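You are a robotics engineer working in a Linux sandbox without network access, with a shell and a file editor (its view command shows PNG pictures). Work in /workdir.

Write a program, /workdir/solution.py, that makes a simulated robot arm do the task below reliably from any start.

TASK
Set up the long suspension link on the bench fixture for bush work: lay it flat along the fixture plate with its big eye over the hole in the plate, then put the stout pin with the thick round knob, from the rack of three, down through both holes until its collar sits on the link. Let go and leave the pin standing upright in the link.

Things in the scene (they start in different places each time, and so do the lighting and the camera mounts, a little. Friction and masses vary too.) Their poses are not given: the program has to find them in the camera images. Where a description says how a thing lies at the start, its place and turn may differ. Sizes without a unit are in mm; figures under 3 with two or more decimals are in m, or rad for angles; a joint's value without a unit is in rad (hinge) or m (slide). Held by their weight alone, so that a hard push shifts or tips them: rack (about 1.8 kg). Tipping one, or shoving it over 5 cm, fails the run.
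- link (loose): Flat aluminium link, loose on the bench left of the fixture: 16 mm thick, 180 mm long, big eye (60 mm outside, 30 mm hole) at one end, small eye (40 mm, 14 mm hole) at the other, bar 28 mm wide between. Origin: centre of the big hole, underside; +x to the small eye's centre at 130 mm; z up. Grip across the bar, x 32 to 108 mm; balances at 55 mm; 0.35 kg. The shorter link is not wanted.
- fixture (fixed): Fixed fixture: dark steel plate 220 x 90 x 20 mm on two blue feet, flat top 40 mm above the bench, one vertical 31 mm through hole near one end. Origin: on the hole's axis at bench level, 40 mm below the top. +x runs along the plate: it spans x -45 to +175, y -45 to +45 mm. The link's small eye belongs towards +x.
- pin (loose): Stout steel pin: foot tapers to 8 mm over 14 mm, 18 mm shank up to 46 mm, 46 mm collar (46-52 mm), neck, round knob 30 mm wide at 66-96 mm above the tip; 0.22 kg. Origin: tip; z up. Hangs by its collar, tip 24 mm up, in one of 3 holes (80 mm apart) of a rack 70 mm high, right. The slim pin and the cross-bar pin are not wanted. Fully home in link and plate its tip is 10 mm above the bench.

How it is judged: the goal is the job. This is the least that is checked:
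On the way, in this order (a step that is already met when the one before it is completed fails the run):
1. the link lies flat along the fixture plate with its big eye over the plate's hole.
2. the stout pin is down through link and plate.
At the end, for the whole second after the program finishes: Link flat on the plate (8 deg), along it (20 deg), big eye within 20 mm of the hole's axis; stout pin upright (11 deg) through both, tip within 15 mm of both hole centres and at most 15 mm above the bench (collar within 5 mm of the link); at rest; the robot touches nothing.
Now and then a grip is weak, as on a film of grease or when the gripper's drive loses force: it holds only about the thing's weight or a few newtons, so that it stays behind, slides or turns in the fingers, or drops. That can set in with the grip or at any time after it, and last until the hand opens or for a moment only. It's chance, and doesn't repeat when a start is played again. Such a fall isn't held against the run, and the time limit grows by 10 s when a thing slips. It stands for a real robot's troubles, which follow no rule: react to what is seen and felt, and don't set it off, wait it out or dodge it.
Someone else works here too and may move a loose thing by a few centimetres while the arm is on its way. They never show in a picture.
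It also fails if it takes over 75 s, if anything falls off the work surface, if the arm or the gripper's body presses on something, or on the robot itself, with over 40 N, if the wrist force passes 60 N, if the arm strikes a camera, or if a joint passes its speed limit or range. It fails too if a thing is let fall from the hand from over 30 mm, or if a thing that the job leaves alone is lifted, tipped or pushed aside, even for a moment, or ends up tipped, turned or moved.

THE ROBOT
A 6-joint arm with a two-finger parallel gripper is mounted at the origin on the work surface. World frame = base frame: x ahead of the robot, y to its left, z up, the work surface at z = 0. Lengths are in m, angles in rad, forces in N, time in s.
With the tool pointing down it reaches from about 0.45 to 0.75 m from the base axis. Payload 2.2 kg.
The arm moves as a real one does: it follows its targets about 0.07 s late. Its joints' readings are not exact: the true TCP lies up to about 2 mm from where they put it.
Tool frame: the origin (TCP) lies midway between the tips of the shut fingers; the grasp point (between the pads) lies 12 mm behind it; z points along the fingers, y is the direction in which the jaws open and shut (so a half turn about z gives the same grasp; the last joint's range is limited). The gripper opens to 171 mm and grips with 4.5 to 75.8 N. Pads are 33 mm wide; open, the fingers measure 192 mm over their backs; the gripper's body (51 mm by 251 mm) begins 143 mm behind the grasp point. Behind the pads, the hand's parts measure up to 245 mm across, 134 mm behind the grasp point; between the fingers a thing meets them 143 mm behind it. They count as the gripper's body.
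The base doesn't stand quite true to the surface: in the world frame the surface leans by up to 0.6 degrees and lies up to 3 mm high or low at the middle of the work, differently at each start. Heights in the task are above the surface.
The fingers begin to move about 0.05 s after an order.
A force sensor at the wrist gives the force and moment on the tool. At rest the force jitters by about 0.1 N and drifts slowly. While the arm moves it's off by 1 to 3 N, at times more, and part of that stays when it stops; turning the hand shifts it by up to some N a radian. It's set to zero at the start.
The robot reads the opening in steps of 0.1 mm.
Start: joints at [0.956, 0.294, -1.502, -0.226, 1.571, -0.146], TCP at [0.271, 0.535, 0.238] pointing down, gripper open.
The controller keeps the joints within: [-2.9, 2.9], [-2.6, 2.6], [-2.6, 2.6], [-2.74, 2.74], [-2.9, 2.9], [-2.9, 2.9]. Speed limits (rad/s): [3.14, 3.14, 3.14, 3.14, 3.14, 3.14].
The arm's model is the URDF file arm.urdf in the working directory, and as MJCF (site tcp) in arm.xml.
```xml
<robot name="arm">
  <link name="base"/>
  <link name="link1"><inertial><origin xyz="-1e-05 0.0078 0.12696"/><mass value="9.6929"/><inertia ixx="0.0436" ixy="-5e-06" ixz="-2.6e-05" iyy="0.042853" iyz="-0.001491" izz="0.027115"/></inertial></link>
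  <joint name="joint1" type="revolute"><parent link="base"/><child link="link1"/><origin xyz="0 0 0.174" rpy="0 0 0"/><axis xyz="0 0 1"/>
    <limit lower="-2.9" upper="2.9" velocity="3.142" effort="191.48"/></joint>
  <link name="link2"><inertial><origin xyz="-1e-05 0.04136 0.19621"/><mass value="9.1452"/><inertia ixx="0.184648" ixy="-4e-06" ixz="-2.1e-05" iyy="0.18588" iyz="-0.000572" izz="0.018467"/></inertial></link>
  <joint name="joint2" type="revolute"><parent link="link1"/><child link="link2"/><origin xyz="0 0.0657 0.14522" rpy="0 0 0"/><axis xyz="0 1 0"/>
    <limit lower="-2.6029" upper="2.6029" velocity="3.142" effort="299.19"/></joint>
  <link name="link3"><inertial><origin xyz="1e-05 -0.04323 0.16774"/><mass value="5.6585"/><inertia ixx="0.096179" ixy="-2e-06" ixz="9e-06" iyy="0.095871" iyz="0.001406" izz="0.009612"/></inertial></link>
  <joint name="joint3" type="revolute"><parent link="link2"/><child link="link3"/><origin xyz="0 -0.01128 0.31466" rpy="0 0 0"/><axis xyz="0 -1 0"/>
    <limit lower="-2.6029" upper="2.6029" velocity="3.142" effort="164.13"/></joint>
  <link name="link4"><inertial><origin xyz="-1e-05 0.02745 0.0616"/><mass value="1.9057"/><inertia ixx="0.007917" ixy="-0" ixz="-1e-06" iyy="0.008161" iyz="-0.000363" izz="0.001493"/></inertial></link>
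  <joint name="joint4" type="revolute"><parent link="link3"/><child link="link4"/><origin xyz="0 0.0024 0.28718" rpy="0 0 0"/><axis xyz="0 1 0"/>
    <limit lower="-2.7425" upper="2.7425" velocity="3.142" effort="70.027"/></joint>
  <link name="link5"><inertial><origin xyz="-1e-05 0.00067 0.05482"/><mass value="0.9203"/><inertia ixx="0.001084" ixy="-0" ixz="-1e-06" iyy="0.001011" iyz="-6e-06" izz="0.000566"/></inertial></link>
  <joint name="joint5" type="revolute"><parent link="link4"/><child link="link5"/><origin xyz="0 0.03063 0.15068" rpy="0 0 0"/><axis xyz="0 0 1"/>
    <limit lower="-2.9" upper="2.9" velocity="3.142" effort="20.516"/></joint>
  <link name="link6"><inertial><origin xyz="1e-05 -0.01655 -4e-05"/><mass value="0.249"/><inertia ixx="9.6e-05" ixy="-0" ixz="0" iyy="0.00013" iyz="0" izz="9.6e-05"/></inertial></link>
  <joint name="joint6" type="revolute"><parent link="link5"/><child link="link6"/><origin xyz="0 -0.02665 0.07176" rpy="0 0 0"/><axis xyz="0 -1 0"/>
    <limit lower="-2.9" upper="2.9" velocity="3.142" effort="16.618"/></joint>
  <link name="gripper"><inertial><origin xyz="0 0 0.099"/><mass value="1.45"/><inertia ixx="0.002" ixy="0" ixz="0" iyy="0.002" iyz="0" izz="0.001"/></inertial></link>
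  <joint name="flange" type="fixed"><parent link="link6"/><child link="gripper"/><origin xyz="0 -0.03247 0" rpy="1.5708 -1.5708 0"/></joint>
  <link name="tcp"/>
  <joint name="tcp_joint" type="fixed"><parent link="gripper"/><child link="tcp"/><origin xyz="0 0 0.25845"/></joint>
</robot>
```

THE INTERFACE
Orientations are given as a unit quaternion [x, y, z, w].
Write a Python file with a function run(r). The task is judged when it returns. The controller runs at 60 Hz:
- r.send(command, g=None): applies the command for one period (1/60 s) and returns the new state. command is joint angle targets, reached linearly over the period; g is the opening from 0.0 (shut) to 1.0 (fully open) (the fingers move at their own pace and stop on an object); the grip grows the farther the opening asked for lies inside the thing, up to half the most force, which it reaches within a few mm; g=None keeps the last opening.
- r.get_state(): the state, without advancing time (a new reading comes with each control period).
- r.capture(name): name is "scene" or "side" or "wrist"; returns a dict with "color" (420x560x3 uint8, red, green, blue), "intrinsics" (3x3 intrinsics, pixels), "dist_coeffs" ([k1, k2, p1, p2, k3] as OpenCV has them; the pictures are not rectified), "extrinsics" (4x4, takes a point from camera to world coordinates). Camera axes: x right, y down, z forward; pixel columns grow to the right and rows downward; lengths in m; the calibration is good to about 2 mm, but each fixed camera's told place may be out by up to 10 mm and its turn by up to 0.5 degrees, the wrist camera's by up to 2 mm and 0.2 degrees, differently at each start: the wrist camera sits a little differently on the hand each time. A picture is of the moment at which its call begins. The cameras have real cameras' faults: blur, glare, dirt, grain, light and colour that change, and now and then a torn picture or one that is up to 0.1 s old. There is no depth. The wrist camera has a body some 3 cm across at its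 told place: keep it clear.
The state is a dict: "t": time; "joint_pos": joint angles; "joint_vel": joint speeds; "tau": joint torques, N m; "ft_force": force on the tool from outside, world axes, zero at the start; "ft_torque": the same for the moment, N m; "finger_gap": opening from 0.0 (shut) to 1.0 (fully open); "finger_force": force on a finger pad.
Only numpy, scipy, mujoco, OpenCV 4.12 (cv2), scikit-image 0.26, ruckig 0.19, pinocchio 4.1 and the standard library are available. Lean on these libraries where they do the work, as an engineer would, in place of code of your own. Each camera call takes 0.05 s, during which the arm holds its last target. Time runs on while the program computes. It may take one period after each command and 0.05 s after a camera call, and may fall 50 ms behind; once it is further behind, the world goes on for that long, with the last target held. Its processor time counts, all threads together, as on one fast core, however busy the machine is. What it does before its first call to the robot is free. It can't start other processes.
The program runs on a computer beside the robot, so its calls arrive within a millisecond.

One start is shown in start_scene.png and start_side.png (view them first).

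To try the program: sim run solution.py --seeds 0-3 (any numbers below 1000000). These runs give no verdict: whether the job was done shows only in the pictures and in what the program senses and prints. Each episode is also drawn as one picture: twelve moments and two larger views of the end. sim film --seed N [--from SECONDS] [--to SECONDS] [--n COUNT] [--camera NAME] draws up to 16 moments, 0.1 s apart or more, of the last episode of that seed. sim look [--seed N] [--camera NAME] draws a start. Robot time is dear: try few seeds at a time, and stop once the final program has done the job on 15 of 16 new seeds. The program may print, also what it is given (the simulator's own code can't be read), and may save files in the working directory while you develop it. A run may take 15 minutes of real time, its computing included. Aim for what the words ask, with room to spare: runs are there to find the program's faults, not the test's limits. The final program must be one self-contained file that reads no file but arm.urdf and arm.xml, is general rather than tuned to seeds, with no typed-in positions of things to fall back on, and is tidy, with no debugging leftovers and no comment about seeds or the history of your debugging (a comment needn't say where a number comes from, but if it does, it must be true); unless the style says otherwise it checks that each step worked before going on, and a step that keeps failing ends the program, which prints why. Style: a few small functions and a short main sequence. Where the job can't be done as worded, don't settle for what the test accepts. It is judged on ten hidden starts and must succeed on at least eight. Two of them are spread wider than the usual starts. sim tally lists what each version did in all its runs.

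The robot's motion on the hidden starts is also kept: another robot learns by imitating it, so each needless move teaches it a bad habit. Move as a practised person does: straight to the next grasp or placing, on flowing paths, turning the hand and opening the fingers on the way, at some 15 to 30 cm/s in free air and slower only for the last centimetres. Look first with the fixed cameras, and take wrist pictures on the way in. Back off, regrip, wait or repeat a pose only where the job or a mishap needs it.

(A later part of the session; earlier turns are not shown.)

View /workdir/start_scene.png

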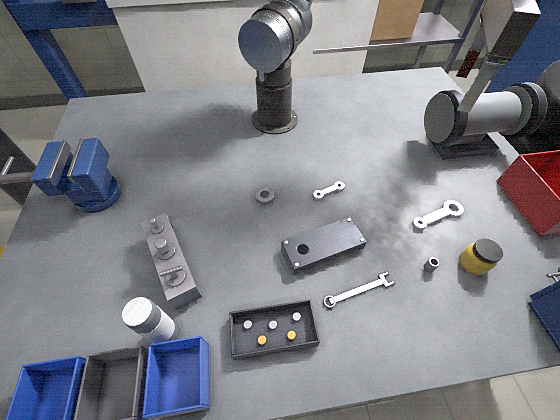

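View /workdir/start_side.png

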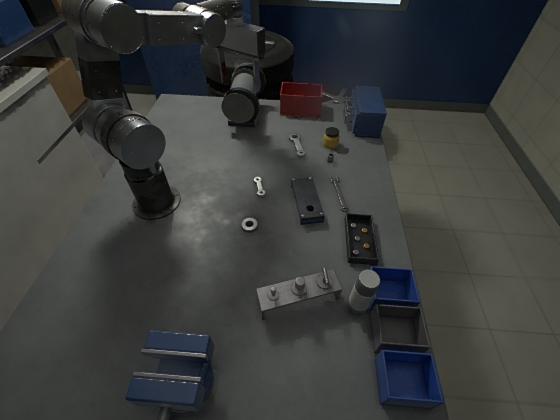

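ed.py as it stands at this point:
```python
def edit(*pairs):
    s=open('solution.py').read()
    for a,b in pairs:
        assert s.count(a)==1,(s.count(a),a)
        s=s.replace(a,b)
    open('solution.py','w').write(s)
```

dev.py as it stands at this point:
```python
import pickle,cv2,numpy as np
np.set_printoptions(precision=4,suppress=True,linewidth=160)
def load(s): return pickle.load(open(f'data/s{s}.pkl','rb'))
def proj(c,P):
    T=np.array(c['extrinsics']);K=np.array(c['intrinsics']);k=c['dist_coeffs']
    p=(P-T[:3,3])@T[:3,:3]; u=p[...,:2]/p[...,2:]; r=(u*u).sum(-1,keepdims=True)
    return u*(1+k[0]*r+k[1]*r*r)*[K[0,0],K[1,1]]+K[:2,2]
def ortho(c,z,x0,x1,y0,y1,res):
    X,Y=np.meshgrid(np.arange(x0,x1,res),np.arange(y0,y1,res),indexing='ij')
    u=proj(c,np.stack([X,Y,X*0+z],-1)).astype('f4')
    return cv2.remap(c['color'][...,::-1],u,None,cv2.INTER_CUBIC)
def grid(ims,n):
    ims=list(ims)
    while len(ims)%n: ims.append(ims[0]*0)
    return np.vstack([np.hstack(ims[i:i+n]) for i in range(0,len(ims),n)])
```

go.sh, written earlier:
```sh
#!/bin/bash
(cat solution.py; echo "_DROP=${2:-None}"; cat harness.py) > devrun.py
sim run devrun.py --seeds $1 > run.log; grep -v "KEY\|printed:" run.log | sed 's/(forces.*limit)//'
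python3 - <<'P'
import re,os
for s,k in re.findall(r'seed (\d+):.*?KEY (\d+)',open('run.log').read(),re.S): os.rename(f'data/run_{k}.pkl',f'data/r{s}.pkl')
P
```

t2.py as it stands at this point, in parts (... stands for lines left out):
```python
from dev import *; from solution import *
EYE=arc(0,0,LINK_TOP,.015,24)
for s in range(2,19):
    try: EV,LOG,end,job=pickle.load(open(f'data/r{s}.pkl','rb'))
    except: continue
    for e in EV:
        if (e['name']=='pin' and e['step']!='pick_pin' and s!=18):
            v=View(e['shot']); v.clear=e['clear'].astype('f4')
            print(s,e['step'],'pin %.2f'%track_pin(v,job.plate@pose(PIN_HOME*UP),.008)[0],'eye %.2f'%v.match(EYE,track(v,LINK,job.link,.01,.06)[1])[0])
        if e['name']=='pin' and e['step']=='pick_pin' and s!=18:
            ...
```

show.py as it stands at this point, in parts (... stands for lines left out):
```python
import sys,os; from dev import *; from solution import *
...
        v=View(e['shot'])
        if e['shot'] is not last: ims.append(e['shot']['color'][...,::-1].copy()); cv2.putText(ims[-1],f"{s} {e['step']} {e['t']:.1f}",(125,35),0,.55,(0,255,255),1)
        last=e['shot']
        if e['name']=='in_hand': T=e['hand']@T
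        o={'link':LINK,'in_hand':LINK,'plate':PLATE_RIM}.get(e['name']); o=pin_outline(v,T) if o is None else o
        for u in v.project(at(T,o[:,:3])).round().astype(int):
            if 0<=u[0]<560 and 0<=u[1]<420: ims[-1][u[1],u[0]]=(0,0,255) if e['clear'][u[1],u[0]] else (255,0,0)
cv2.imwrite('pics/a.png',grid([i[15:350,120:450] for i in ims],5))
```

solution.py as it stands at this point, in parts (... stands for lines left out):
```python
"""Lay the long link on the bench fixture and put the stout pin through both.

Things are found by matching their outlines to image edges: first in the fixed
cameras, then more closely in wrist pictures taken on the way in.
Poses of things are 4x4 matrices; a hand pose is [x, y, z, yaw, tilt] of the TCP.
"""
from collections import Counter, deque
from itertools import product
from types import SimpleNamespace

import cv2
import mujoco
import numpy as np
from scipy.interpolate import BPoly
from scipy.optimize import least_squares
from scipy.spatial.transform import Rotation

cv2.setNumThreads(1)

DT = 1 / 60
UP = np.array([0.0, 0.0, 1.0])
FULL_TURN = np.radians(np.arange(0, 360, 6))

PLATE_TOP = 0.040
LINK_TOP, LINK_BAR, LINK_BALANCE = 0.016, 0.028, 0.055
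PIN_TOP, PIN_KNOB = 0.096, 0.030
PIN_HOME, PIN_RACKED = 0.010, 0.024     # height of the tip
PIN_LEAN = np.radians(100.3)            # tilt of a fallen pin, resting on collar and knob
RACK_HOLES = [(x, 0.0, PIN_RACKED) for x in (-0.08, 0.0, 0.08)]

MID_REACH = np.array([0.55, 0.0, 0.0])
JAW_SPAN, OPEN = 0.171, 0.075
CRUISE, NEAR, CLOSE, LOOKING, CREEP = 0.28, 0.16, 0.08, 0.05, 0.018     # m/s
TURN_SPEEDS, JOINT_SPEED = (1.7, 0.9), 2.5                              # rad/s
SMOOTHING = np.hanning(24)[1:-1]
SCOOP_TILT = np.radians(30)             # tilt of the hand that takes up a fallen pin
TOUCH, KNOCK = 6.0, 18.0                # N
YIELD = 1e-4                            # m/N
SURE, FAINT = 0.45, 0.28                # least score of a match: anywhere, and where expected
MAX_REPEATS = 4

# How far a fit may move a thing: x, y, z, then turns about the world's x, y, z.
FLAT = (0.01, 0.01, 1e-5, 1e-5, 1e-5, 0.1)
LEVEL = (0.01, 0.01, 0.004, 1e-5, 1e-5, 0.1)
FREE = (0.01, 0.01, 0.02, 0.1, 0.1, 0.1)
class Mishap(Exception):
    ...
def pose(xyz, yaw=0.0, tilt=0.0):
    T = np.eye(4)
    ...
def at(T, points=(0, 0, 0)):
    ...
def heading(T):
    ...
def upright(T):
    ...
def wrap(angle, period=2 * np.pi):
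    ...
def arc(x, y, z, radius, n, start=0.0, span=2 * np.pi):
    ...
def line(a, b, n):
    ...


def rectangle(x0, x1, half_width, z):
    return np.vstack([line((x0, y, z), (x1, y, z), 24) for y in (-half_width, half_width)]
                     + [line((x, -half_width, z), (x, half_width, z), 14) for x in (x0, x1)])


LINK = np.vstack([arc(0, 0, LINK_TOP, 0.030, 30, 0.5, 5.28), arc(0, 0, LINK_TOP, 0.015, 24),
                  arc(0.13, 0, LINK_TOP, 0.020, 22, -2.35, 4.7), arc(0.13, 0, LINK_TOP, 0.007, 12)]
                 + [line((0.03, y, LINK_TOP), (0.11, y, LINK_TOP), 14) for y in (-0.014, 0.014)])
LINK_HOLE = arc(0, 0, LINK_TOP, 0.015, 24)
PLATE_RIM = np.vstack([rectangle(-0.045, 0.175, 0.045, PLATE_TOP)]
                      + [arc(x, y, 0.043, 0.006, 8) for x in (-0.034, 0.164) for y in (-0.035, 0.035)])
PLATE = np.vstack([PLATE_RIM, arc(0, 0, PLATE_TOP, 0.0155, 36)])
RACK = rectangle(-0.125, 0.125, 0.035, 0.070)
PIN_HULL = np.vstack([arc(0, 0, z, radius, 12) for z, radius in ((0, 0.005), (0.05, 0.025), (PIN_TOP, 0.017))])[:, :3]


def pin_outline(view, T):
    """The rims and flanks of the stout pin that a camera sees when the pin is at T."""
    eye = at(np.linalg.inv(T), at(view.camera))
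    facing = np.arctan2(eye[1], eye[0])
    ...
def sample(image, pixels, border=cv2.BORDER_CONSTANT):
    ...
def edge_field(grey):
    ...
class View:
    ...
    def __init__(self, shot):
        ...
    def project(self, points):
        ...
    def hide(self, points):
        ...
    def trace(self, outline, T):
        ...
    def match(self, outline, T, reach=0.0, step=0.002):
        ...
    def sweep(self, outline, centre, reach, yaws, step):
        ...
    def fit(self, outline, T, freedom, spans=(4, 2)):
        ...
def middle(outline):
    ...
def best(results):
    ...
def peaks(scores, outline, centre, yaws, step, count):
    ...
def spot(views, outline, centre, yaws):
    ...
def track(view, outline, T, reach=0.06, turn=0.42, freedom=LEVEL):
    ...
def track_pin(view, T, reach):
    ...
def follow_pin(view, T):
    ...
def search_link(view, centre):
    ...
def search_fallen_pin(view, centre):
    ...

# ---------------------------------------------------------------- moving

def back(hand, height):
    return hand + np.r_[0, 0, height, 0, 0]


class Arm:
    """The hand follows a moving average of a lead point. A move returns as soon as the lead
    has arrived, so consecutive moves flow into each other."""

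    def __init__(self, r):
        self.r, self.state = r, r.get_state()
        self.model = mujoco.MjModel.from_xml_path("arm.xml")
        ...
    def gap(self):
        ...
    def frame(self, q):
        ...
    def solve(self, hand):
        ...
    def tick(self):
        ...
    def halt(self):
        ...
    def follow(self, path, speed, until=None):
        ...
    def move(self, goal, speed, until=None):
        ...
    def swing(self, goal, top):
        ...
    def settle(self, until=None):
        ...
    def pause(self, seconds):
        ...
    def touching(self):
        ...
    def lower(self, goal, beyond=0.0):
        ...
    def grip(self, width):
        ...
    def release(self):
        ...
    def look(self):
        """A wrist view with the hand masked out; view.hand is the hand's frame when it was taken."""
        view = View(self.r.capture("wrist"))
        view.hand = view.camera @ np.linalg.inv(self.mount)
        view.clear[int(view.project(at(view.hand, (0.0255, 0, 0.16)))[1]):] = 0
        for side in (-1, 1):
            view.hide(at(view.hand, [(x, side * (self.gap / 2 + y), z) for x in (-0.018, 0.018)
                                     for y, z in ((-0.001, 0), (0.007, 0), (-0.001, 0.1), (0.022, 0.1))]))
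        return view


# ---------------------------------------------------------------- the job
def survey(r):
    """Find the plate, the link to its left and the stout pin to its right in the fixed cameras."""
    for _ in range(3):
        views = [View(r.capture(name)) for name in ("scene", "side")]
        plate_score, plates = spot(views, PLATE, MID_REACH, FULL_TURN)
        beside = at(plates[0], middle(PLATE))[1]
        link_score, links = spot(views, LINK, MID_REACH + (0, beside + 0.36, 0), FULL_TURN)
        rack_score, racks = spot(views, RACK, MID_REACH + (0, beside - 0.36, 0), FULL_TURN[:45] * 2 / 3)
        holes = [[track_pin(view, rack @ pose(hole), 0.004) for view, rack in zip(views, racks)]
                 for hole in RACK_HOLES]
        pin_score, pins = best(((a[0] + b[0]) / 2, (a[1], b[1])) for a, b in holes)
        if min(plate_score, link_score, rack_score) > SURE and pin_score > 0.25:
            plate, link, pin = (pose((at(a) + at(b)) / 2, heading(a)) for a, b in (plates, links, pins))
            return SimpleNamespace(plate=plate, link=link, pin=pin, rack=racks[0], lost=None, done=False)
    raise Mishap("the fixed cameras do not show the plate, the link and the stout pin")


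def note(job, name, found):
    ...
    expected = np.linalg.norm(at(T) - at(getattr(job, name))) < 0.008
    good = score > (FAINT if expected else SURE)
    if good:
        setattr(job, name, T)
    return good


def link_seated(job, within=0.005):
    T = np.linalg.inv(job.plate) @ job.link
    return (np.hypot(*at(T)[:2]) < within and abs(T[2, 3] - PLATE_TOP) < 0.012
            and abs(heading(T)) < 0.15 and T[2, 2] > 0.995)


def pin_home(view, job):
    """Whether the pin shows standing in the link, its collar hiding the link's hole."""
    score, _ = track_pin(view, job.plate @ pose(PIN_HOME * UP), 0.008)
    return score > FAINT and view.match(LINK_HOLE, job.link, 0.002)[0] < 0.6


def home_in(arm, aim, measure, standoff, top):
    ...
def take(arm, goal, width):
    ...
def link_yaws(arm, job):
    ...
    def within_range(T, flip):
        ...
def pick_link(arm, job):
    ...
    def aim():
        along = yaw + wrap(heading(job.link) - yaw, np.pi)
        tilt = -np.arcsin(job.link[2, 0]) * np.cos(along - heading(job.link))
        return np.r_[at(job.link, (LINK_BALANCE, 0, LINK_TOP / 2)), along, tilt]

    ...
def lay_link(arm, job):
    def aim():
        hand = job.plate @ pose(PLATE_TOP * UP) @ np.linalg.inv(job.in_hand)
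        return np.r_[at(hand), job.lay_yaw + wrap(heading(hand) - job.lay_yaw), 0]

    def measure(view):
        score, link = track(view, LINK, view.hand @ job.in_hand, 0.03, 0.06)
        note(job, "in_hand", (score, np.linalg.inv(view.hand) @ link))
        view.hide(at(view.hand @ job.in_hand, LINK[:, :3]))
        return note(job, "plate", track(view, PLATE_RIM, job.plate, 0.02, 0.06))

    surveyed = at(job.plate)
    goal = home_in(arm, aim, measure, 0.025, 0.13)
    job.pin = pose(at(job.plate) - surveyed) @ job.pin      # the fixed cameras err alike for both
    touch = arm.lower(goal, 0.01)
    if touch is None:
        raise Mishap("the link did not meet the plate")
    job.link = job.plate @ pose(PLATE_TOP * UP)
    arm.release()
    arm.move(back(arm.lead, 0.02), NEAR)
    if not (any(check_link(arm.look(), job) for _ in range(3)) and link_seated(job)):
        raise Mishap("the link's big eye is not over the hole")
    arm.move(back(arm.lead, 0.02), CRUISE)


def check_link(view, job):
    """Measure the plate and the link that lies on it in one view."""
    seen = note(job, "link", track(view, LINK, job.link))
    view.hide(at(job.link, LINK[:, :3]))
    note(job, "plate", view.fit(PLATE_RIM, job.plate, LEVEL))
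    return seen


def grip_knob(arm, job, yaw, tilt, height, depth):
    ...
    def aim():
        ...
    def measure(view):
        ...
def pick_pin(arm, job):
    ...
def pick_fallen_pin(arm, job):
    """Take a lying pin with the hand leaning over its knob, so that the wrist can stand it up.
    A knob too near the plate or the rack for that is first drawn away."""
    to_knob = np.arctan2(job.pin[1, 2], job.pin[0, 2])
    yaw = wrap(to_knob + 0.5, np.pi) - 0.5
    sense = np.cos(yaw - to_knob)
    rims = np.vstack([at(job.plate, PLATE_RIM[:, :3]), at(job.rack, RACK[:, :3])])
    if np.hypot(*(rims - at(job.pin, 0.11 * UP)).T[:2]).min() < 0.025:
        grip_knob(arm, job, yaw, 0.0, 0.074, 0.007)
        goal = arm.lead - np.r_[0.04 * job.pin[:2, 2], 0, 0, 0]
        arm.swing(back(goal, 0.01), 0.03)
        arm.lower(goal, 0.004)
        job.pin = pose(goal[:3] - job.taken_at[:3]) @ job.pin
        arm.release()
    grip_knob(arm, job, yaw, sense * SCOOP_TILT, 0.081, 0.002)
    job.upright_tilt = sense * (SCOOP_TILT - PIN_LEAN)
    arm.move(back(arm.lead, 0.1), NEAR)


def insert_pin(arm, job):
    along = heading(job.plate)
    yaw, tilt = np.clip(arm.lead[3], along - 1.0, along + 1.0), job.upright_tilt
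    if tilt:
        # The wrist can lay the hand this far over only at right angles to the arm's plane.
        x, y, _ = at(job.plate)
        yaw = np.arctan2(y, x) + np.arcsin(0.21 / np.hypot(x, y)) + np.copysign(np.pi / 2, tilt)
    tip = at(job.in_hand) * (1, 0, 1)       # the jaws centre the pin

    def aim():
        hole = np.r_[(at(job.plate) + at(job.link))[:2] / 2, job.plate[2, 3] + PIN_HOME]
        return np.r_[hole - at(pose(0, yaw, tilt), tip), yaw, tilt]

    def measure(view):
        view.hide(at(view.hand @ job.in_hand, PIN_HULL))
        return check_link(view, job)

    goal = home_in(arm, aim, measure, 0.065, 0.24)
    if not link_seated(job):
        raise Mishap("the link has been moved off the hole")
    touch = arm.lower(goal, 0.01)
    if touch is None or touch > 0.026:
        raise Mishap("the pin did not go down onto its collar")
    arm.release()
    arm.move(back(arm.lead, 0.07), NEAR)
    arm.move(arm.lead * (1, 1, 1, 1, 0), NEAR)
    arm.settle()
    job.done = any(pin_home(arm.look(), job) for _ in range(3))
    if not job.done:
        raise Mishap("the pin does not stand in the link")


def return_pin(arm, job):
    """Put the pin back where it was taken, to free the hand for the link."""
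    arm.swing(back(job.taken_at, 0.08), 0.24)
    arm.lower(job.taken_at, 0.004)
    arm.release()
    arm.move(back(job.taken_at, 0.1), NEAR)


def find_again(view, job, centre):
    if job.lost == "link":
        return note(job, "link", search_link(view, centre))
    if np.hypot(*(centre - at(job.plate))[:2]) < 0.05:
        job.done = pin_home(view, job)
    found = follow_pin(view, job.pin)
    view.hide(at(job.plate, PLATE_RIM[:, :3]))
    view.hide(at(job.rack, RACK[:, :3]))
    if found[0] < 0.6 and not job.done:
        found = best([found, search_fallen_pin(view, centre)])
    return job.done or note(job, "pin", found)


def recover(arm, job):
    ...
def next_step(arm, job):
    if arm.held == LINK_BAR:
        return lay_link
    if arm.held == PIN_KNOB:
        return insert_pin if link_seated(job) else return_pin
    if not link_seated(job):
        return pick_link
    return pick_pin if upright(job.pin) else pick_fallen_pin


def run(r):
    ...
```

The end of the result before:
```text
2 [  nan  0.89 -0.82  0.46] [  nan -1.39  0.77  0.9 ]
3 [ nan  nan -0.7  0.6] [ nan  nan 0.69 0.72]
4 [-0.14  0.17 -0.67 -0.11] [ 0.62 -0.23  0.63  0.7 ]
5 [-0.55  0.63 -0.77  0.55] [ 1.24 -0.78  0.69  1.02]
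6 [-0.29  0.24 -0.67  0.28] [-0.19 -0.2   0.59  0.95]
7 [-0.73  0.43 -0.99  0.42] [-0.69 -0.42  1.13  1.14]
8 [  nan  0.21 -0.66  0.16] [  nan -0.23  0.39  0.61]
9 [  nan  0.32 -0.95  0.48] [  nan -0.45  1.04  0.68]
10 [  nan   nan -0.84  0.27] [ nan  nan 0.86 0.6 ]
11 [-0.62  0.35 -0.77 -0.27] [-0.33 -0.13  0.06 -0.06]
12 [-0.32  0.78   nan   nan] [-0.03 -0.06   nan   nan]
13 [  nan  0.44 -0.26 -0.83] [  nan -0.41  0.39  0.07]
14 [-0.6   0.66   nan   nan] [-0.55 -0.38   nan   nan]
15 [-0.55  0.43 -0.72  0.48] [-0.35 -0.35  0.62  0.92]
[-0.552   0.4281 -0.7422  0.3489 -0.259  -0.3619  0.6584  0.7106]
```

```bash
cd /workdir; python3 - <<'E'
from ed import edit
s=open('solution.py').read()
def between(a,b): return s[s.index(a):s.index(b)]
edit(
(between('LINK = np.vstack','PLATE_RIM = np'),'''# The top faces of the link's eyes show about half a millimetre inside their full size.
LINK_HOLE = arc(0, 0, LINK_TOP, 0.0155, 24)
LINK = np.vstack([arc(0, 0, LINK_TOP, 0.0293, 30, 0.5, 5.28), LINK_HOLE,
                  arc(0.13, 0, LINK_TOP, 0.0193, 22, -2.35, 4.7), arc(0.13, 0, LINK_TOP, 0.0074, 12)]
                 + [line((0.03, y, LINK_TOP), (0.11, y, LINK_TOP), 14) for y in (-0.014, 0.014)])
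'''),
("FREE = (","HELD = (0.01, 0.01, 0.001, 1e-5, 1e-5, 1e-5)\nFREE = ("),
("view.hand @ job.in_hand, 0.03, 0.06)","view.hand @ job.in_hand, 0.03, 0, HELD)"),
('''    to_knob = np''','''    job.lost = "pin"
    to_knob = np'''),
('''        view.hide(at(view.hand @ job.in_hand, PIN_HULL))
        return check_link(view, job)
''','''        view.hide(at(view.hand @ job.in_hand, PIN_HULL))
        return tilt or check_link(view, job)    # a tilted hand sees the link too obliquely to measure it
'''),
('''    if np.hypot(*(centre - at(job.plate))[:2]) < 0.05:
        job.done = pin_home(view, job)
''','''    if track(view, LINK, job.link)[0] > 0.8:
        check_link(view, job)
    if np.hypot(*(centre - at(job.plate))[:2]) < 0.08 and link_seated(job):
        job.done = pin_home(view, job)
'''),
("within=0.005","within=0.006"),
("range(3)) and link_seated(job)):","range(3)) and link_seated(job, 0.0045)):"),
)
E
cat > t5.py <<'E'
from dev import *; from solution import *
for s in list(range(2,20)):
    try: EV,LOG,end,job=pickle.load(open(f'data/r{s}.pkl','rb'))
    except: continue
    o=f'{s}'
    for e in EV[:8]:
        v=View(e['shot']); v.clear=np.ones_like(v.clear); v.clear[328:]=0
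        if e['name']=='link': sc,T=track(v,LINK,e['old']); o+=f" | {e['step']} {sc:.2f} {e['T'][2,3]*1e3:.1f}->{T[2,3]*1e3:.1f}"
        if e['name']=='plate': o+=f" P{e['T'][2,3]*1e3:.1f}"
    print(o)
E
python3 t5.py
```

```text
2 | pick_link 0.93 -0.3->1.4 | pick_link 0.84 1.2->2.7 P-0.7 | lay_link 0.94 37.1->38.8 P-0.2 | insert_pin 0.64 36.6->39.1
3 | pick_link 0.88 -5.6->-3.8 P-0.4 | lay_link 0.95 38.7->40.1 P1.4 | insert_pin 0.73 37.0->39.4 P0.1
4 | pick_link 0.96 0.2->1.4 P0.3 | lay_link 0.96 40.4->42.0 P1.9 | insert_pin 0.67 39.7->41.3 P1.3
5 | pick_link 0.90 -0.9->0.5 P-0.2 | lay_link 0.94 38.0->39.8 P1.2 | insert_pin 0.69 37.0->39.2 P0.8
6 | pick_link 0.90 3.4->4.2 P3.3 | lay_link 0.95 42.7->44.2 P4.2 | insert_pin 0.68 41.7->43.8 P3.8
7 | pick_link 0.95 1.9->3.4 P3.9 | lay_link 0.96 42.0->43.4 P5.4 | insert_pin 0.77 40.8->42.9 P4.0
8 | pick_link 0.87 -1.4->-0.4 P-0.1 | lay_link 0.96 39.5->41.1 P0.9 | insert_pin 0.76 38.3->39.8 P0.6
9 | pick_link 0.93 -2.5->-1.1 P-0.2 | lay_link 0.95 37.9->39.7 P0.2 | insert_pin 0.68 37.2->39.2 P0.6
10 | pick_link 0.90 -1.2->0.7 P0.2 | lay_link 0.95 38.5->40.2 P1.5 | insert_pin 0.69 37.1->39.3 P0.6
11 | pick_link 0.93 -5.7->-5.2 P-3.3 | lay_link 0.95 35.9->37.8 P-2.2 | insert_pin 0.65 34.3->36.3 P-2.5
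12 | pick_link 0.94 -5.3->-2.1 P3.1 | lay_link 0.94 37.6->41.7 P4.1 | insert_pin 0.68 40.8->42.9 P3.7
13 | pick_link 0.89 0.9->2.6 | recover 0.95 -1.7->0.9 | pick_link 0.94 0.7->2.2 P0.1 | lay_link 0.95 39.4->41.2 P1.6
14 | pick_link 0.88 -5.6->-4.1 | recover 0.01 34.8->-5.7 | pick_link 0.95 36.9->39.0 | recover 0.88 36.5->37.0 | pick_link 0.95 36.8->38.9 P1.2 | lay_link 0.93 36.9->39.9
15 | pick_link 0.94 -0.1->1.3 | recover 0.00 -5.7->-0.1 | pick_link 0.93 -2.4->-0.4 P1.0 | lay_link 0.94 38.1->39.7 P0.8
16 | pick_link 0.93 1.2->2.4 P2.1 | lay_link 0.95 42.1->44.1 P3.6
17 | pick_link 0.90 1.6->3.8 P3.5 | lay_link 0.96 41.3->42.9 P4.3
18 | pick_link 0.86 2.7->4.5 P6.3 | lay_link 0.96 43.9->45.9 P7.4
19 | pick_link 0.95 -4.7->-1.4 P0.4 | lay_link 0.93 34.4->38.1 P1.1
```

```bash
cd /workdir; sed -i 's|(LINK_BALANCE, 0, LINK_TOP / 2)|(LINK_BALANCE, 0, 0.007)|' solution.py
cat > ends.py <<'E'
import sys; from dev import *; from solution import *
ims=[]
for s in sys.argv[1:]:
    EV,LOG,end,job=pickle.load(open(f'data/r{s}.pkl','rb')); row=[]
    for c,w in zip(end,(50,50,130)):
        u=View(c).project(at(job.plate,(.02,0,.06))); im=cv2.getRectSubPix(c['color'][...,::-1].copy(),(2*w,2*w),tuple(u))
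        row.append(cv2.resize(cv2.normalize(im,None,0,255,cv2.NORM_MINMAX),(270,270),interpolation=cv2.INTER_CUBIC))
    cv2.putText(row[0],s,(5,22),0,.8,(0,255,255),2); ims.append(np.hstack(row))
cv2.imwrite('pics/a.png',grid(ims,2))
E
./go.sh 16-21 '("insert_pin",0.7)'; python3 ends.py {16..21}
```

View /workdir/pics/a.png

```text
seed 16: ran (30.47 s, 2.77 s of it while the program computed)
  peaks : {'wrist_N': 9.72, 'joint_speed': 0.8}; upsets: ['link was moved 20 mm at 1.9 s']
    insert_pin: the part slipped out of the fingers
    Done: the link lies on the fixture with the stout pin through it.
seed 17: ran (15.04 s, 0.89 s of it while the program computed)
  peaks : {'wrist_N': 6.27, 'joint_speed': 0.33}
    insert_pin: the part slipped out of the fingers
    Done: the link lies on the fixture with the stout pin through it.
seed 18: ran (29.64 s, 2.62 s of it while the program computed)
  peaks : {'wrist_N': 5.96, 'joint_speed': 0.8}; upsets: ['link was moved 35 mm at 2.1 s']
    insert_pin: the part slipped out of the fingers
    Done: the link lies on the fixture with the stout pin through it.
seed 19: ran (27.78 s, 3.0 s of it while the program computed)
  peaks : {'wrist_N': 10.07, 'joint_speed': 0.8}
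    insert_pin: the part slipped out of the fingers
    Done: the link lies on the fixture with the stout pin through it.
seed 20: ran (30.34 s, 3.04 s of it while the program computed)
  peaks : {'wrist_N': 12.9, 'joint_speed': 0.8}; upsets: ['link was moved 26 mm at 1.9 s']
    insert_pin: the part slipped out of the fingers
    Done: the link lies on the fixture with the stout pin through it.
seed 21: ran (14.91 s, 0.84 s of it while the program computed)
  peaks : {'wrist_N': 7.58, 'joint_speed': 0.32}
    insert_pin: the part slipped out of the fingers
    Done: the link lies on the fixture with the stout pin through it.
6 run
```

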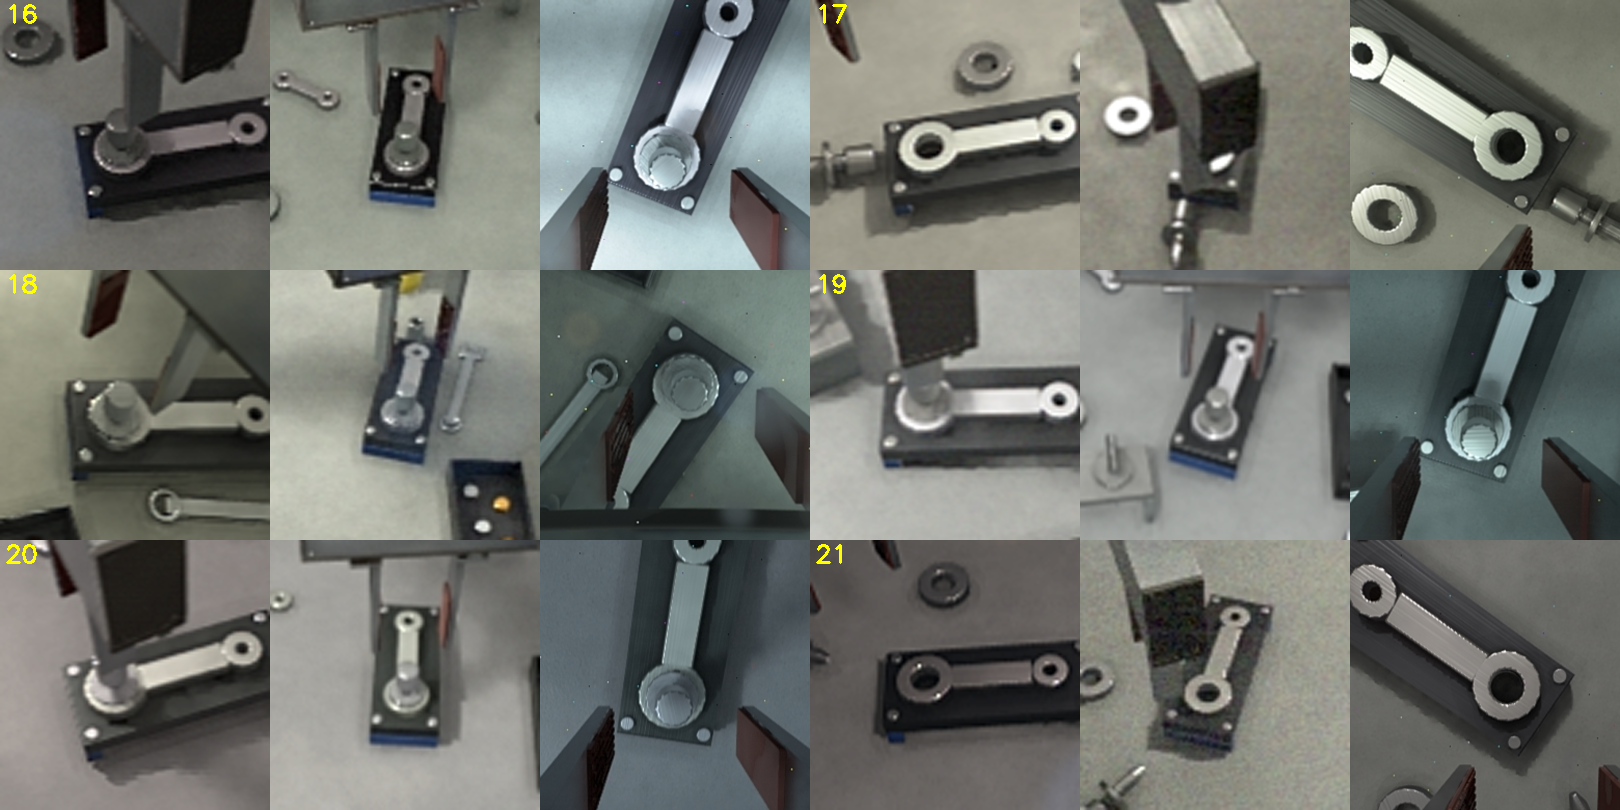

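```bash
cd /workdir; python3 - <<'E'
from dev import *; from solution import *
for s in (17,21):
    EV,LOG,end,job=pickle.load(open(f'data/r{s}.pkl','rb'))
    for e in EV[-2:]:
        v=View(e['shot']); v.clear=e['clear'].astype('f4')
        print(s,e['step'],e['name'],track_pin(v,job.plate@pose(PIN_HOME*UP),.008)[0],v.match(LINK_HOLE,job.link,.002)[0])
for s in (16,18,19,20):
    L=pickle.load(open(f'data/r{s}.pkl','rb'))[1]; q=np.array([l[2] for l in L]); v=abs(np.diff(q,axis=0))*60
    i=np.where(v.max(1)>2.45)[0]; print(s,len(i),q.min(0).round(2),q.max(0).round(2))
    for k in i[::10]: print('  ',L[k][0],round(L[k][1]['t'],2),q[k].round(2),v[k].round(1))
E
```

```text
17 recover link 0.75188268685658 0.9582212723495097
17 recover plate 0.29973267271158677 0.0
21 recover link 0.45262414279798113 0.9592509086680162
21 recover plate 0.34705947921627733 0.0
16 34 [-0.9   0.08 -2.18 -1.52  0.34 -2.13] [ 0.96  1.02 -0.77  0.6   1.58  1.61]
   insert_pin 24.86 [ 0.2   0.49 -1.46  0.11  0.65 -0.98] [0.5 0.7 2.5 2.4 1.2 1.1]
   insert_pin 25.02 [ 0.26  0.43 -1.8  -0.3   0.49 -1.17] [0.2 0.1 1.5 2.5 0.6 1.1]
   insert_pin 25.19 [ 0.28  0.5  -1.99 -0.72  0.42 -1.35] [0.1 0.8 0.8 2.5 0.3 1. ]
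   insert_pin 25.36 [ 0.3   0.65 -2.11 -1.13  0.36 -1.51] [0.1 1.1 0.6 2.5 0.3 0.9]
18 12 [-0.74  0.26 -2.05 -1.72  0.34 -1.58] [ 0.96  1.15 -0.99  0.1   1.63  1.57]
   insert_pin 23.94 [ 0.33  0.87 -1.73 -1.43  0.53  1.12] [0.4 0.2 0.9 2.5 1.4 2.2]
   insert_pin 24.11 [ 0.37  0.88 -1.6  -1.01  0.37  1.46] [0.1 0.2 0.8 2.5 0.6 2. ]
19 48 [-0.96 -0.13 -2.5  -1.32  0.34 -2.07] [ 0.96  1.07 -0.61  0.68  1.62  1.64]
   pick_fallen_pin 17.48 [-0.25  0.14 -2.49 -1.31  1.27  0.86] [0.8 0.3 0.3 0.4 1.  2.5]
   pick_fallen_pin 17.64 [-0.13  0.18 -2.41 -1.15  1.13  1.27] [0.6 0.3 0.7 1.4 0.7 2.5]
   insert_pin 22.28 [ 0.05  0.6  -1.39  0.02  0.57 -1.06] [0.2 0.3 2.  2.5 0.9 1.1]
   insert_pin 22.45 [ 0.08  0.6  -1.65 -0.39  0.45 -1.25] [0.1 0.4 1.1 2.5 0.5 1.1]
   insert_pin 22.62 [ 0.09  0.7  -1.8  -0.81  0.39 -1.44] [0.1 0.8 0.8 2.5 0.3 1.1]
20 34 [-0.8   0.06 -2.24 -1.55  0.34 -2.18] [ 0.96  1.04 -0.52  0.62  1.57  0.98]
   insert_pin 24.68 [ 0.02  0.64 -1.17  0.22  0.71 -1.  ] [0.6 0.8 2.5 2.  1.2 0.9]
   insert_pin 24.84 [ 0.1   0.54 -1.56 -0.18  0.53 -1.16] [0.3 0.2 1.9 2.5 0.8 1.1]
   insert_pin 25.01 [ 0.13  0.57 -1.8  -0.59  0.43 -1.34] [0.1 0.6 1.  2.5 0.4 1. ]
   insert_pin 25.18 [ 0.15  0.7  -1.94 -1.01  0.37 -1.51] [0.1 1.  0.7 2.5 0.3 0.9]
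```

```bash
cd /workdir; python3 - <<'E'
from ed import edit
s=open('solution.py').read()
def between(a,b): return s[s.index(a):s.index(b)]
edit(
(between('    def hide','    def trace'),'''    def without(self, T, points):
        """This view, ignoring what the hull of the points of a thing at pose T covers."""
        view = copy(self)
        hull = cv2.convexHull(self.project(at(T, np.array(points)[:, :3])).astype(np.int32))
        view.clear = cv2.fillConvexPoly(self.clear.copy(), hull, 0)
        return view

'''),
("from itertools","from copy import copy\nfrom itertools"),
(between("            view.hide(at(view.hand, [","        return view\n\n\n# ---"),'''            finger = [(x, side * (self.gap / 2 + y), z) for x in (-0.018, 0.018)
                      for y, z in ((-0.001, 0), (0.007, 0), (-0.001, 0.1), (0.022, 0.1))]
            view = view.without(view.hand, finger)
'''),
("        view.hide(at(view.hand @ job.in_hand, LINK[:, :3]))","        view = view.without(view.hand @ job.in_hand, LINK)"),
('''    view.hide(at(job.link, LINK[:, :3]))
    note(job, "plate", view.fit(''','''    note(job, "plate", view.without(job.link, LINK).fit('''),
(between("        view.hide(at(view.hand @ job.in_hand, PIN_HULL))",'    if not link_seated(job):\n        raise'),'''        """A tilted hand sees the link too obliquely, and goes by the last measurement."""
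        return bool(tilt) or check_link(view.without(view.hand @ job.in_hand, PIN_HULL), job)

    if tilt:
        arm.swing(untilted(back(aim(), 0.105)), 0)
    goal = home_in(arm, aim, measure, 0.065, 0 if tilt else PIN_ARCH)
'''),
('''    view.hide(at(job.plate, PLATE_RIM[:, :3]))
    view.hide(at(job.rack, RACK[:, :3]))
''',''),
("        found = best([found, search_fallen_pin(view, centre)])","        bench = view.without(job.plate, PLATE_RIM).without(job.rack, RACK)\n        found = best([found, search_fallen_pin(bench, centre)])"),
("score > FAINT and view.match(LINK_HOLE, job.link, 0.002)[0] < 0.6","score > max(FAINT, view.match(LINK_HOLE, job.link, 0.001, 0.001)[0])"),
("arm.lead * (1, 1, 1, 1, 0)","untilted(arm.lead)"),
("class Arm:","def untilted(hand):\n    return np.r_[hand[:4], 0]\n\n\nclass Arm:"),
("    arm.swing(back(job.taken_at, 0.08), 0.24)","    arm.move(untilted(back(arm.lead, 0.03)), NEAR)\n    arm.swing(back(job.taken_at, 0.08), PIN_ARCH)"),
("measure, 0.025, 0.13)","measure, 0.025, LINK_ARCH)"),
("SCOOP_TILT = ","LINK_ARCH, PIN_ARCH = 0.13, 0.24        # heights that the carrying paths rise towards\nSCOOP_TILT = "),
("touch > 0.026","touch > 0.028"),
("(PIN_TOP, 0.017))])[:, :3]","(PIN_TOP, 0.017))])"),
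("FULL_TURN[:45] * 2 / 3","HALF_TURN"),
("FULL_TURN = np.radians(np.arange(0, 360, 6))","FULL_TURN, HALF_TURN = np.radians(np.arange(0, 360, 6)), np.radians(np.arange(0, 180, 4))"),
)
s=open('solution.py').read(); import re; open('solution.py','w').write(re.sub(r'\bback\(','above(',s))
from dev import *
D=load(0)
def tri(a,b):
    P=[np.array(D[n][0]['intrinsics'])@np.linalg.inv(D[n][0]['extrinsics'])[:3] for n in ('scene','side')]
    x=cv2.triangulatePoints(*P,np.array(a,float),np.array(b,float)).ravel(); return x[:3]/x[3]
print('motor face',tri((423,99),(235,102)),'top',tri((428,72),(238,84)),'can',tri((160,302),(360,264)),'jar',tri((488,222),(330,120)),'bin',tri((481,157),(277,89)))
E
./go.sh 17 '("insert_pin",0.7)'; ./go.sh 21 '("insert_pin",0.7)';  ./go.sh 22-25 '("lay_link",0.8)'; python3 ends.py 17 {21..25}
```

View /workdir/pics/a.png

```text
motor face [0.2474 0.5233 0.1411] top [0.2881 0.4558 0.2693] can [ 0.7382 -0.3539  0.173 ] jar [0.703  0.4906 0.07  ] bin [0.4561 0.6501 0.0977]
seed 17: ran (31.74 s, 2.94 s of it while the program computed)
  peaks : {'wrist_N': 7.75, 'joint_speed': 0.62}
    insert_pin: the part slipped out of the fingers
    Done: the link lies on the fixture with the stout pin through it.
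1 run
seed 21: ran (36.67 s, 3.23 s of it while the program computed)
  peaks : {'wrist_N': 23.4, 'joint_speed': 0.42}
    insert_pin: the part slipped out of the fingers
    pick_fallen_pin: the hand ran into something
    Done: the link lies on the fixture with the stout pin through it.
1 run
seed 22: ran (20.85 s, 1.15 s of it while the program computed)
  peaks : {'wrist_N': 7.13, 'joint_speed': 0.48}
    lay_link: the part slipped out of the fingers
    Done: the link lies on the fixture with the stout pin through it.
seed 23: ran (26.83 s, 5.08 s of it while the program computed)
  peaks : {'wrist_N': 58.61, 'joint_speed': 0.36}; upsets: ['link was moved 27 mm at 2.3 s']
    lay_link: the part slipped out of the fingers
    pick_link: the hand ran into something
    pick_link: the wrist camera does not show the target where it should be
    recover: the link is not to be seen
    recover: the link is not to be seen
    recover: the link is not to be seen
    recover: the link is not to be seen
    Stopped: this step keeps failing.
seed 24: ran (20.31 s, 1.16 s of it while the program computed)
  peaks : {'wrist_N': 7.28, 'joint_speed': 0.59}; upsets: ['link was moved 35 mm at 1.4 s']
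    lay_link: the part slipped out of the fingers
    Done: the link lies on the fixture with the stout pin through it.
seed 25: ran (20.07 s, 1.14 s of it while the program computed)
  peaks : {'wrist_N': 6.48, 'joint_speed': 0.58}
    lay_link: the part slipped out of the fingers
    Done: the link lies on the fixture with the stout pin through it.
4 run
```

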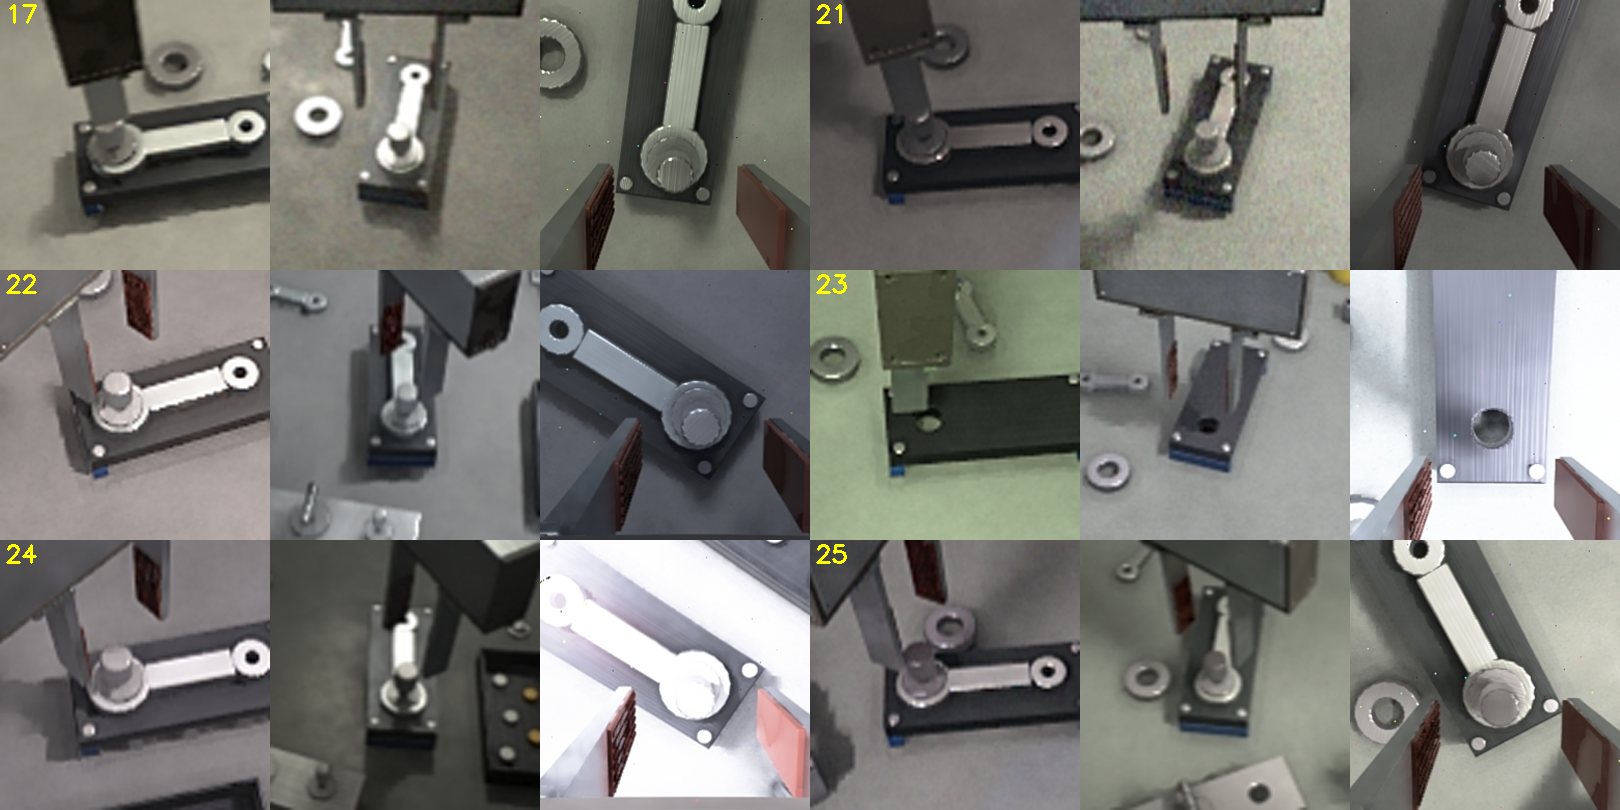

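```bash
cd /workdir; R=1 python3 show.py 23;  cp $(ls -t pics/film_*_23.png | head -1) pics/b.png; python3 - <<'E'
from dev import *; import mujoco
m=mujoco.MjModel.from_xml_path('arm.xml');d=mujoco.MjData(m)
def fk(q): d.qpos[:]=q; mujoco.mj_kinematics(m,d); return d.site_xpos[0].copy()
for k in (21,23):
  EV,L,_,job=pickle.load(open(f'data/r{k}.pkl','rb')); c=0
  for n,s,q in L:
    if np.linalg.norm(s['ft_force'])>14 and c<8: c+=1; print(k,n,round(s['t'],2),fk(s['joint_pos']),d.site_xmat[0][2::3],s['ft_force'].round(),s['ft_torque'].round(1),round(s['finger_gap']*171,1))
  if k==21:
    for e in EV[4:]: print(round(e['t'],1),e['step'],e['name'],round(e['score'],2),e['T'][:3,3],e['T'][:3,2])
E
```

View /workdir/pics/a.png

```text
seed 23
 7.30 recover    link    0.46 z=120 [507.5 -25.   18.9] 62.3 d [-153.3 -261.1   16.9]
 9.55 recover    link    0.42 z=120 [438.4  78.1 -13.8] 179.6 d [-69.1 103.1 -32.8]
10.55 recover    link    0.48 z=120 [508.5  -6.2  21.8] 78.9 d [ 1.  18.8  2.9]
11.60 pick_link  link    0.37 z=94 [536.8  -9.4  50.7] 78.6 d [28.3 -3.2 28.8]
11.93 pick_link  link    0.39 z=82 [547.9 -10.1  50. ] 85.5 d [39.4 -3.9 28.2]
12.00 pick_link  link    0.43 z=82 [548.4  -7.8  47.4] 85.4 d [39.9 -1.6 25.5]
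12.07 pick_link  link    0.41 z=82 [548.7  -8.2  47.1] 85.2 d [40.2 -2.  25.3]
13.54 recover    link    0.39 z=120 [436.2  90.7 -23.3] -174.9 d [-72.3  96.9 -45.1]
14.48 recover    link    0.44 z=120 [548.5  99.6  38.1] -106.7 d [ 40.  105.8  16.3]
15.56 recover    link    0.38 z=120 [429.8  85.6 -44.9] -178.4 d [-78.7  91.8 -66.7]
16.58 recover    link    0.42 z=120 [433.8  84.5 -26. ] -179.4 d [-74.7  90.7 -47.8]
17.79 recover    link    0.45 z=120 [547.5 100.7  37. ] -106.6 d [ 39.  106.9  15.2]
18.88 recover    link    0.39 z=120 [309.9  81.8   7.4] 7.4 d [-198.6   88.   -14.4]
19.87 recover    link    0.41 z=120 [433.6  84.4 -26.8] -179.5 d [-74.9  90.6 -48.6]
21.07 recover    link    0.44 z=120 [541.6 111.5  69.9] -106.9 d [ 33.1 117.8  48.1]
22.14 recover    link    0.38 z=120 [429.3  86.5 -45.3] -178.1 d [-79.2  92.7 -67.1]
23.13 recover    link    0.43 z=120 [431.7  98.9 -18.4] -175.2 d [-76.8 105.1 -40.3]
24.32 recover    link    0.45 z=120 [543.1 107.3  56.6] -106.6 d [ 34.6 113.5  34.7]
25.38 recover    link    0.38 z=120 [429.4  86.3 -45.5] -178.0 d [-79.1  92.5 -67.4]
21 pick_fallen_pin 21.13 [ 0.385  -0.316   0.0739] [-0.0013  0.0021 -1.    ] [-6.  9. 16.] [1.5 1.3 0. ] 75.0
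21 pick_fallen_pin 21.32 [ 0.3878 -0.3194  0.0732] [ 0.006  -0.0077 -1.    ] [-4.  4. 14.] [ 0.8  0.9 -0. ] 74.9
21 pick_fallen_pin 21.33 [ 0.3879 -0.3196  0.0731] [ 0.0064 -0.0082 -0.9999] [-6.  6. 16.] [ 1.2  1.3 -0. ] 74.9
21 pick_fallen_pin 21.35 [ 0.3881 -0.3198  0.073 ] [ 0.0069 -0.0093 -0.9999] [-7.  6. 17.] [ 1.1  1.4 -0.1] 74.9
21 pick_fallen_pin 21.37 [ 0.3885 -0.3202  0.0729] [ 0.0078 -0.0107 -0.9999] [-7.  6. 19.] [ 0.9  1.3 -0.1] 74.9
21 recover 21.38 [ 0.389  -0.3207  0.0727] [ 0.0091 -0.012  -0.9999] [-6.  6. 21.] [ 0.8  1.2 -0.1] 74.9
21 recover 21.4 [ 0.3894 -0.3212  0.0725] [ 0.0104 -0.0132 -0.9999] [-5.  5. 25.] [ 0.3  0.6 -0.1] 74.9
21 recover 21.42 [ 0.3896 -0.3214  0.0724] [ 0.0104 -0.0126 -0.9999] [-2.  3. 27.] [-0.4 -0.2 -0. ] 74.9
7.7 lay_link plate 0.72 [ 0.4881 -0.1664  0.0027] [ 0. -0.  1.]
9.6 pick_pin pin 0.66 [ 0.3511 -0.3756  0.0262] [0. 0. 1.]
13.5 recover link 0.95 [ 0.4984 -0.1617  0.0412] [-0. -0.  1.]
13.5 recover plate 0.89 [ 0.4882 -0.1667  0.0015] [0. 0. 1.]
15.5 recover pin 0.76 [ 0.429  -0.2581  0.0346] [-0.5822 -0.7932 -0.1788]
16.6 pick_link link 0.93 [ 0.4984 -0.1614  0.043 ] [0. 0. 1.]
18.6 lay_link in_hand 0.71 [-0.0549 -0.0007 -0.0077] [0.0023 0.0135 0.9999]
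18.6 lay_link plate 0.82 [ 0.4879 -0.1664  0.0022] [-0. -0.  1.]
19.7 lay_link link 0.91 [ 0.49   -0.1673  0.0428] [0. 0. 1.]
19.7 lay_link plate 0.72 [ 0.488  -0.1664  0.0028] [ 0. -0.  1.]
21.2 pick_fallen_pin pin 0.77 [ 0.4294 -0.2571  0.0353] [-0.5834 -0.7922 -0.1788]
22.5 recover pin 0.73 [ 0.4298 -0.2568  0.0353] [-0.5867 -0.7898 -0.1788]
23.4 pick_fallen_pin pin 0.78 [ 0.4297 -0.257   0.0353] [-0.5886 -0.7884 -0.1788]
27.1 pick_fallen_pin pin 0.73 [ 0.4542 -0.227   0.0353] [-0.5815 -0.7937 -0.1788]
23 pick_link 8.15 [0.5305 0.023  0.0474] [-0.1782 -0.3231 -0.9294] [-7.  4. 29.] [ 0.1  4.  -0.9] 75.0
23 recover 8.17 [0.5311 0.0232 0.047 ] [-0.1766 -0.3235 -0.9296] [-29.  10.  69.] [-0.9 14.3 -2.7] 75.2
23 recover 8.18 [0.5315 0.0233 0.0474] [-0.1749 -0.3247 -0.9295] [-35.   5.  50.] [-1.2 13.6 -2.6] 75.2
23 recover 8.2 [0.5313 0.0233 0.0472] [-0.1738 -0.3264 -0.9291] [-31.   7.  59.] [-1.5 12.9 -2.4] 75.3
23 recover 8.22 [0.5313 0.0233 0.0473] [-0.1728 -0.3278 -0.9288] [-25.   9.  65.] [-1.7 12.5 -2.2] 75.3
23 recover 8.23 [0.5311 0.0234 0.0478] [-0.1721 -0.3283 -0.9288] [-16.   4.  36.] [-1.2  7.5 -1.2] 75.3
23 recover 8.25 [0.5308 0.0233 0.0482] [-0.1714 -0.3279 -0.929 ] [-8.  1. 17.] [-0.5  2.9 -0.4] 75.2
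```

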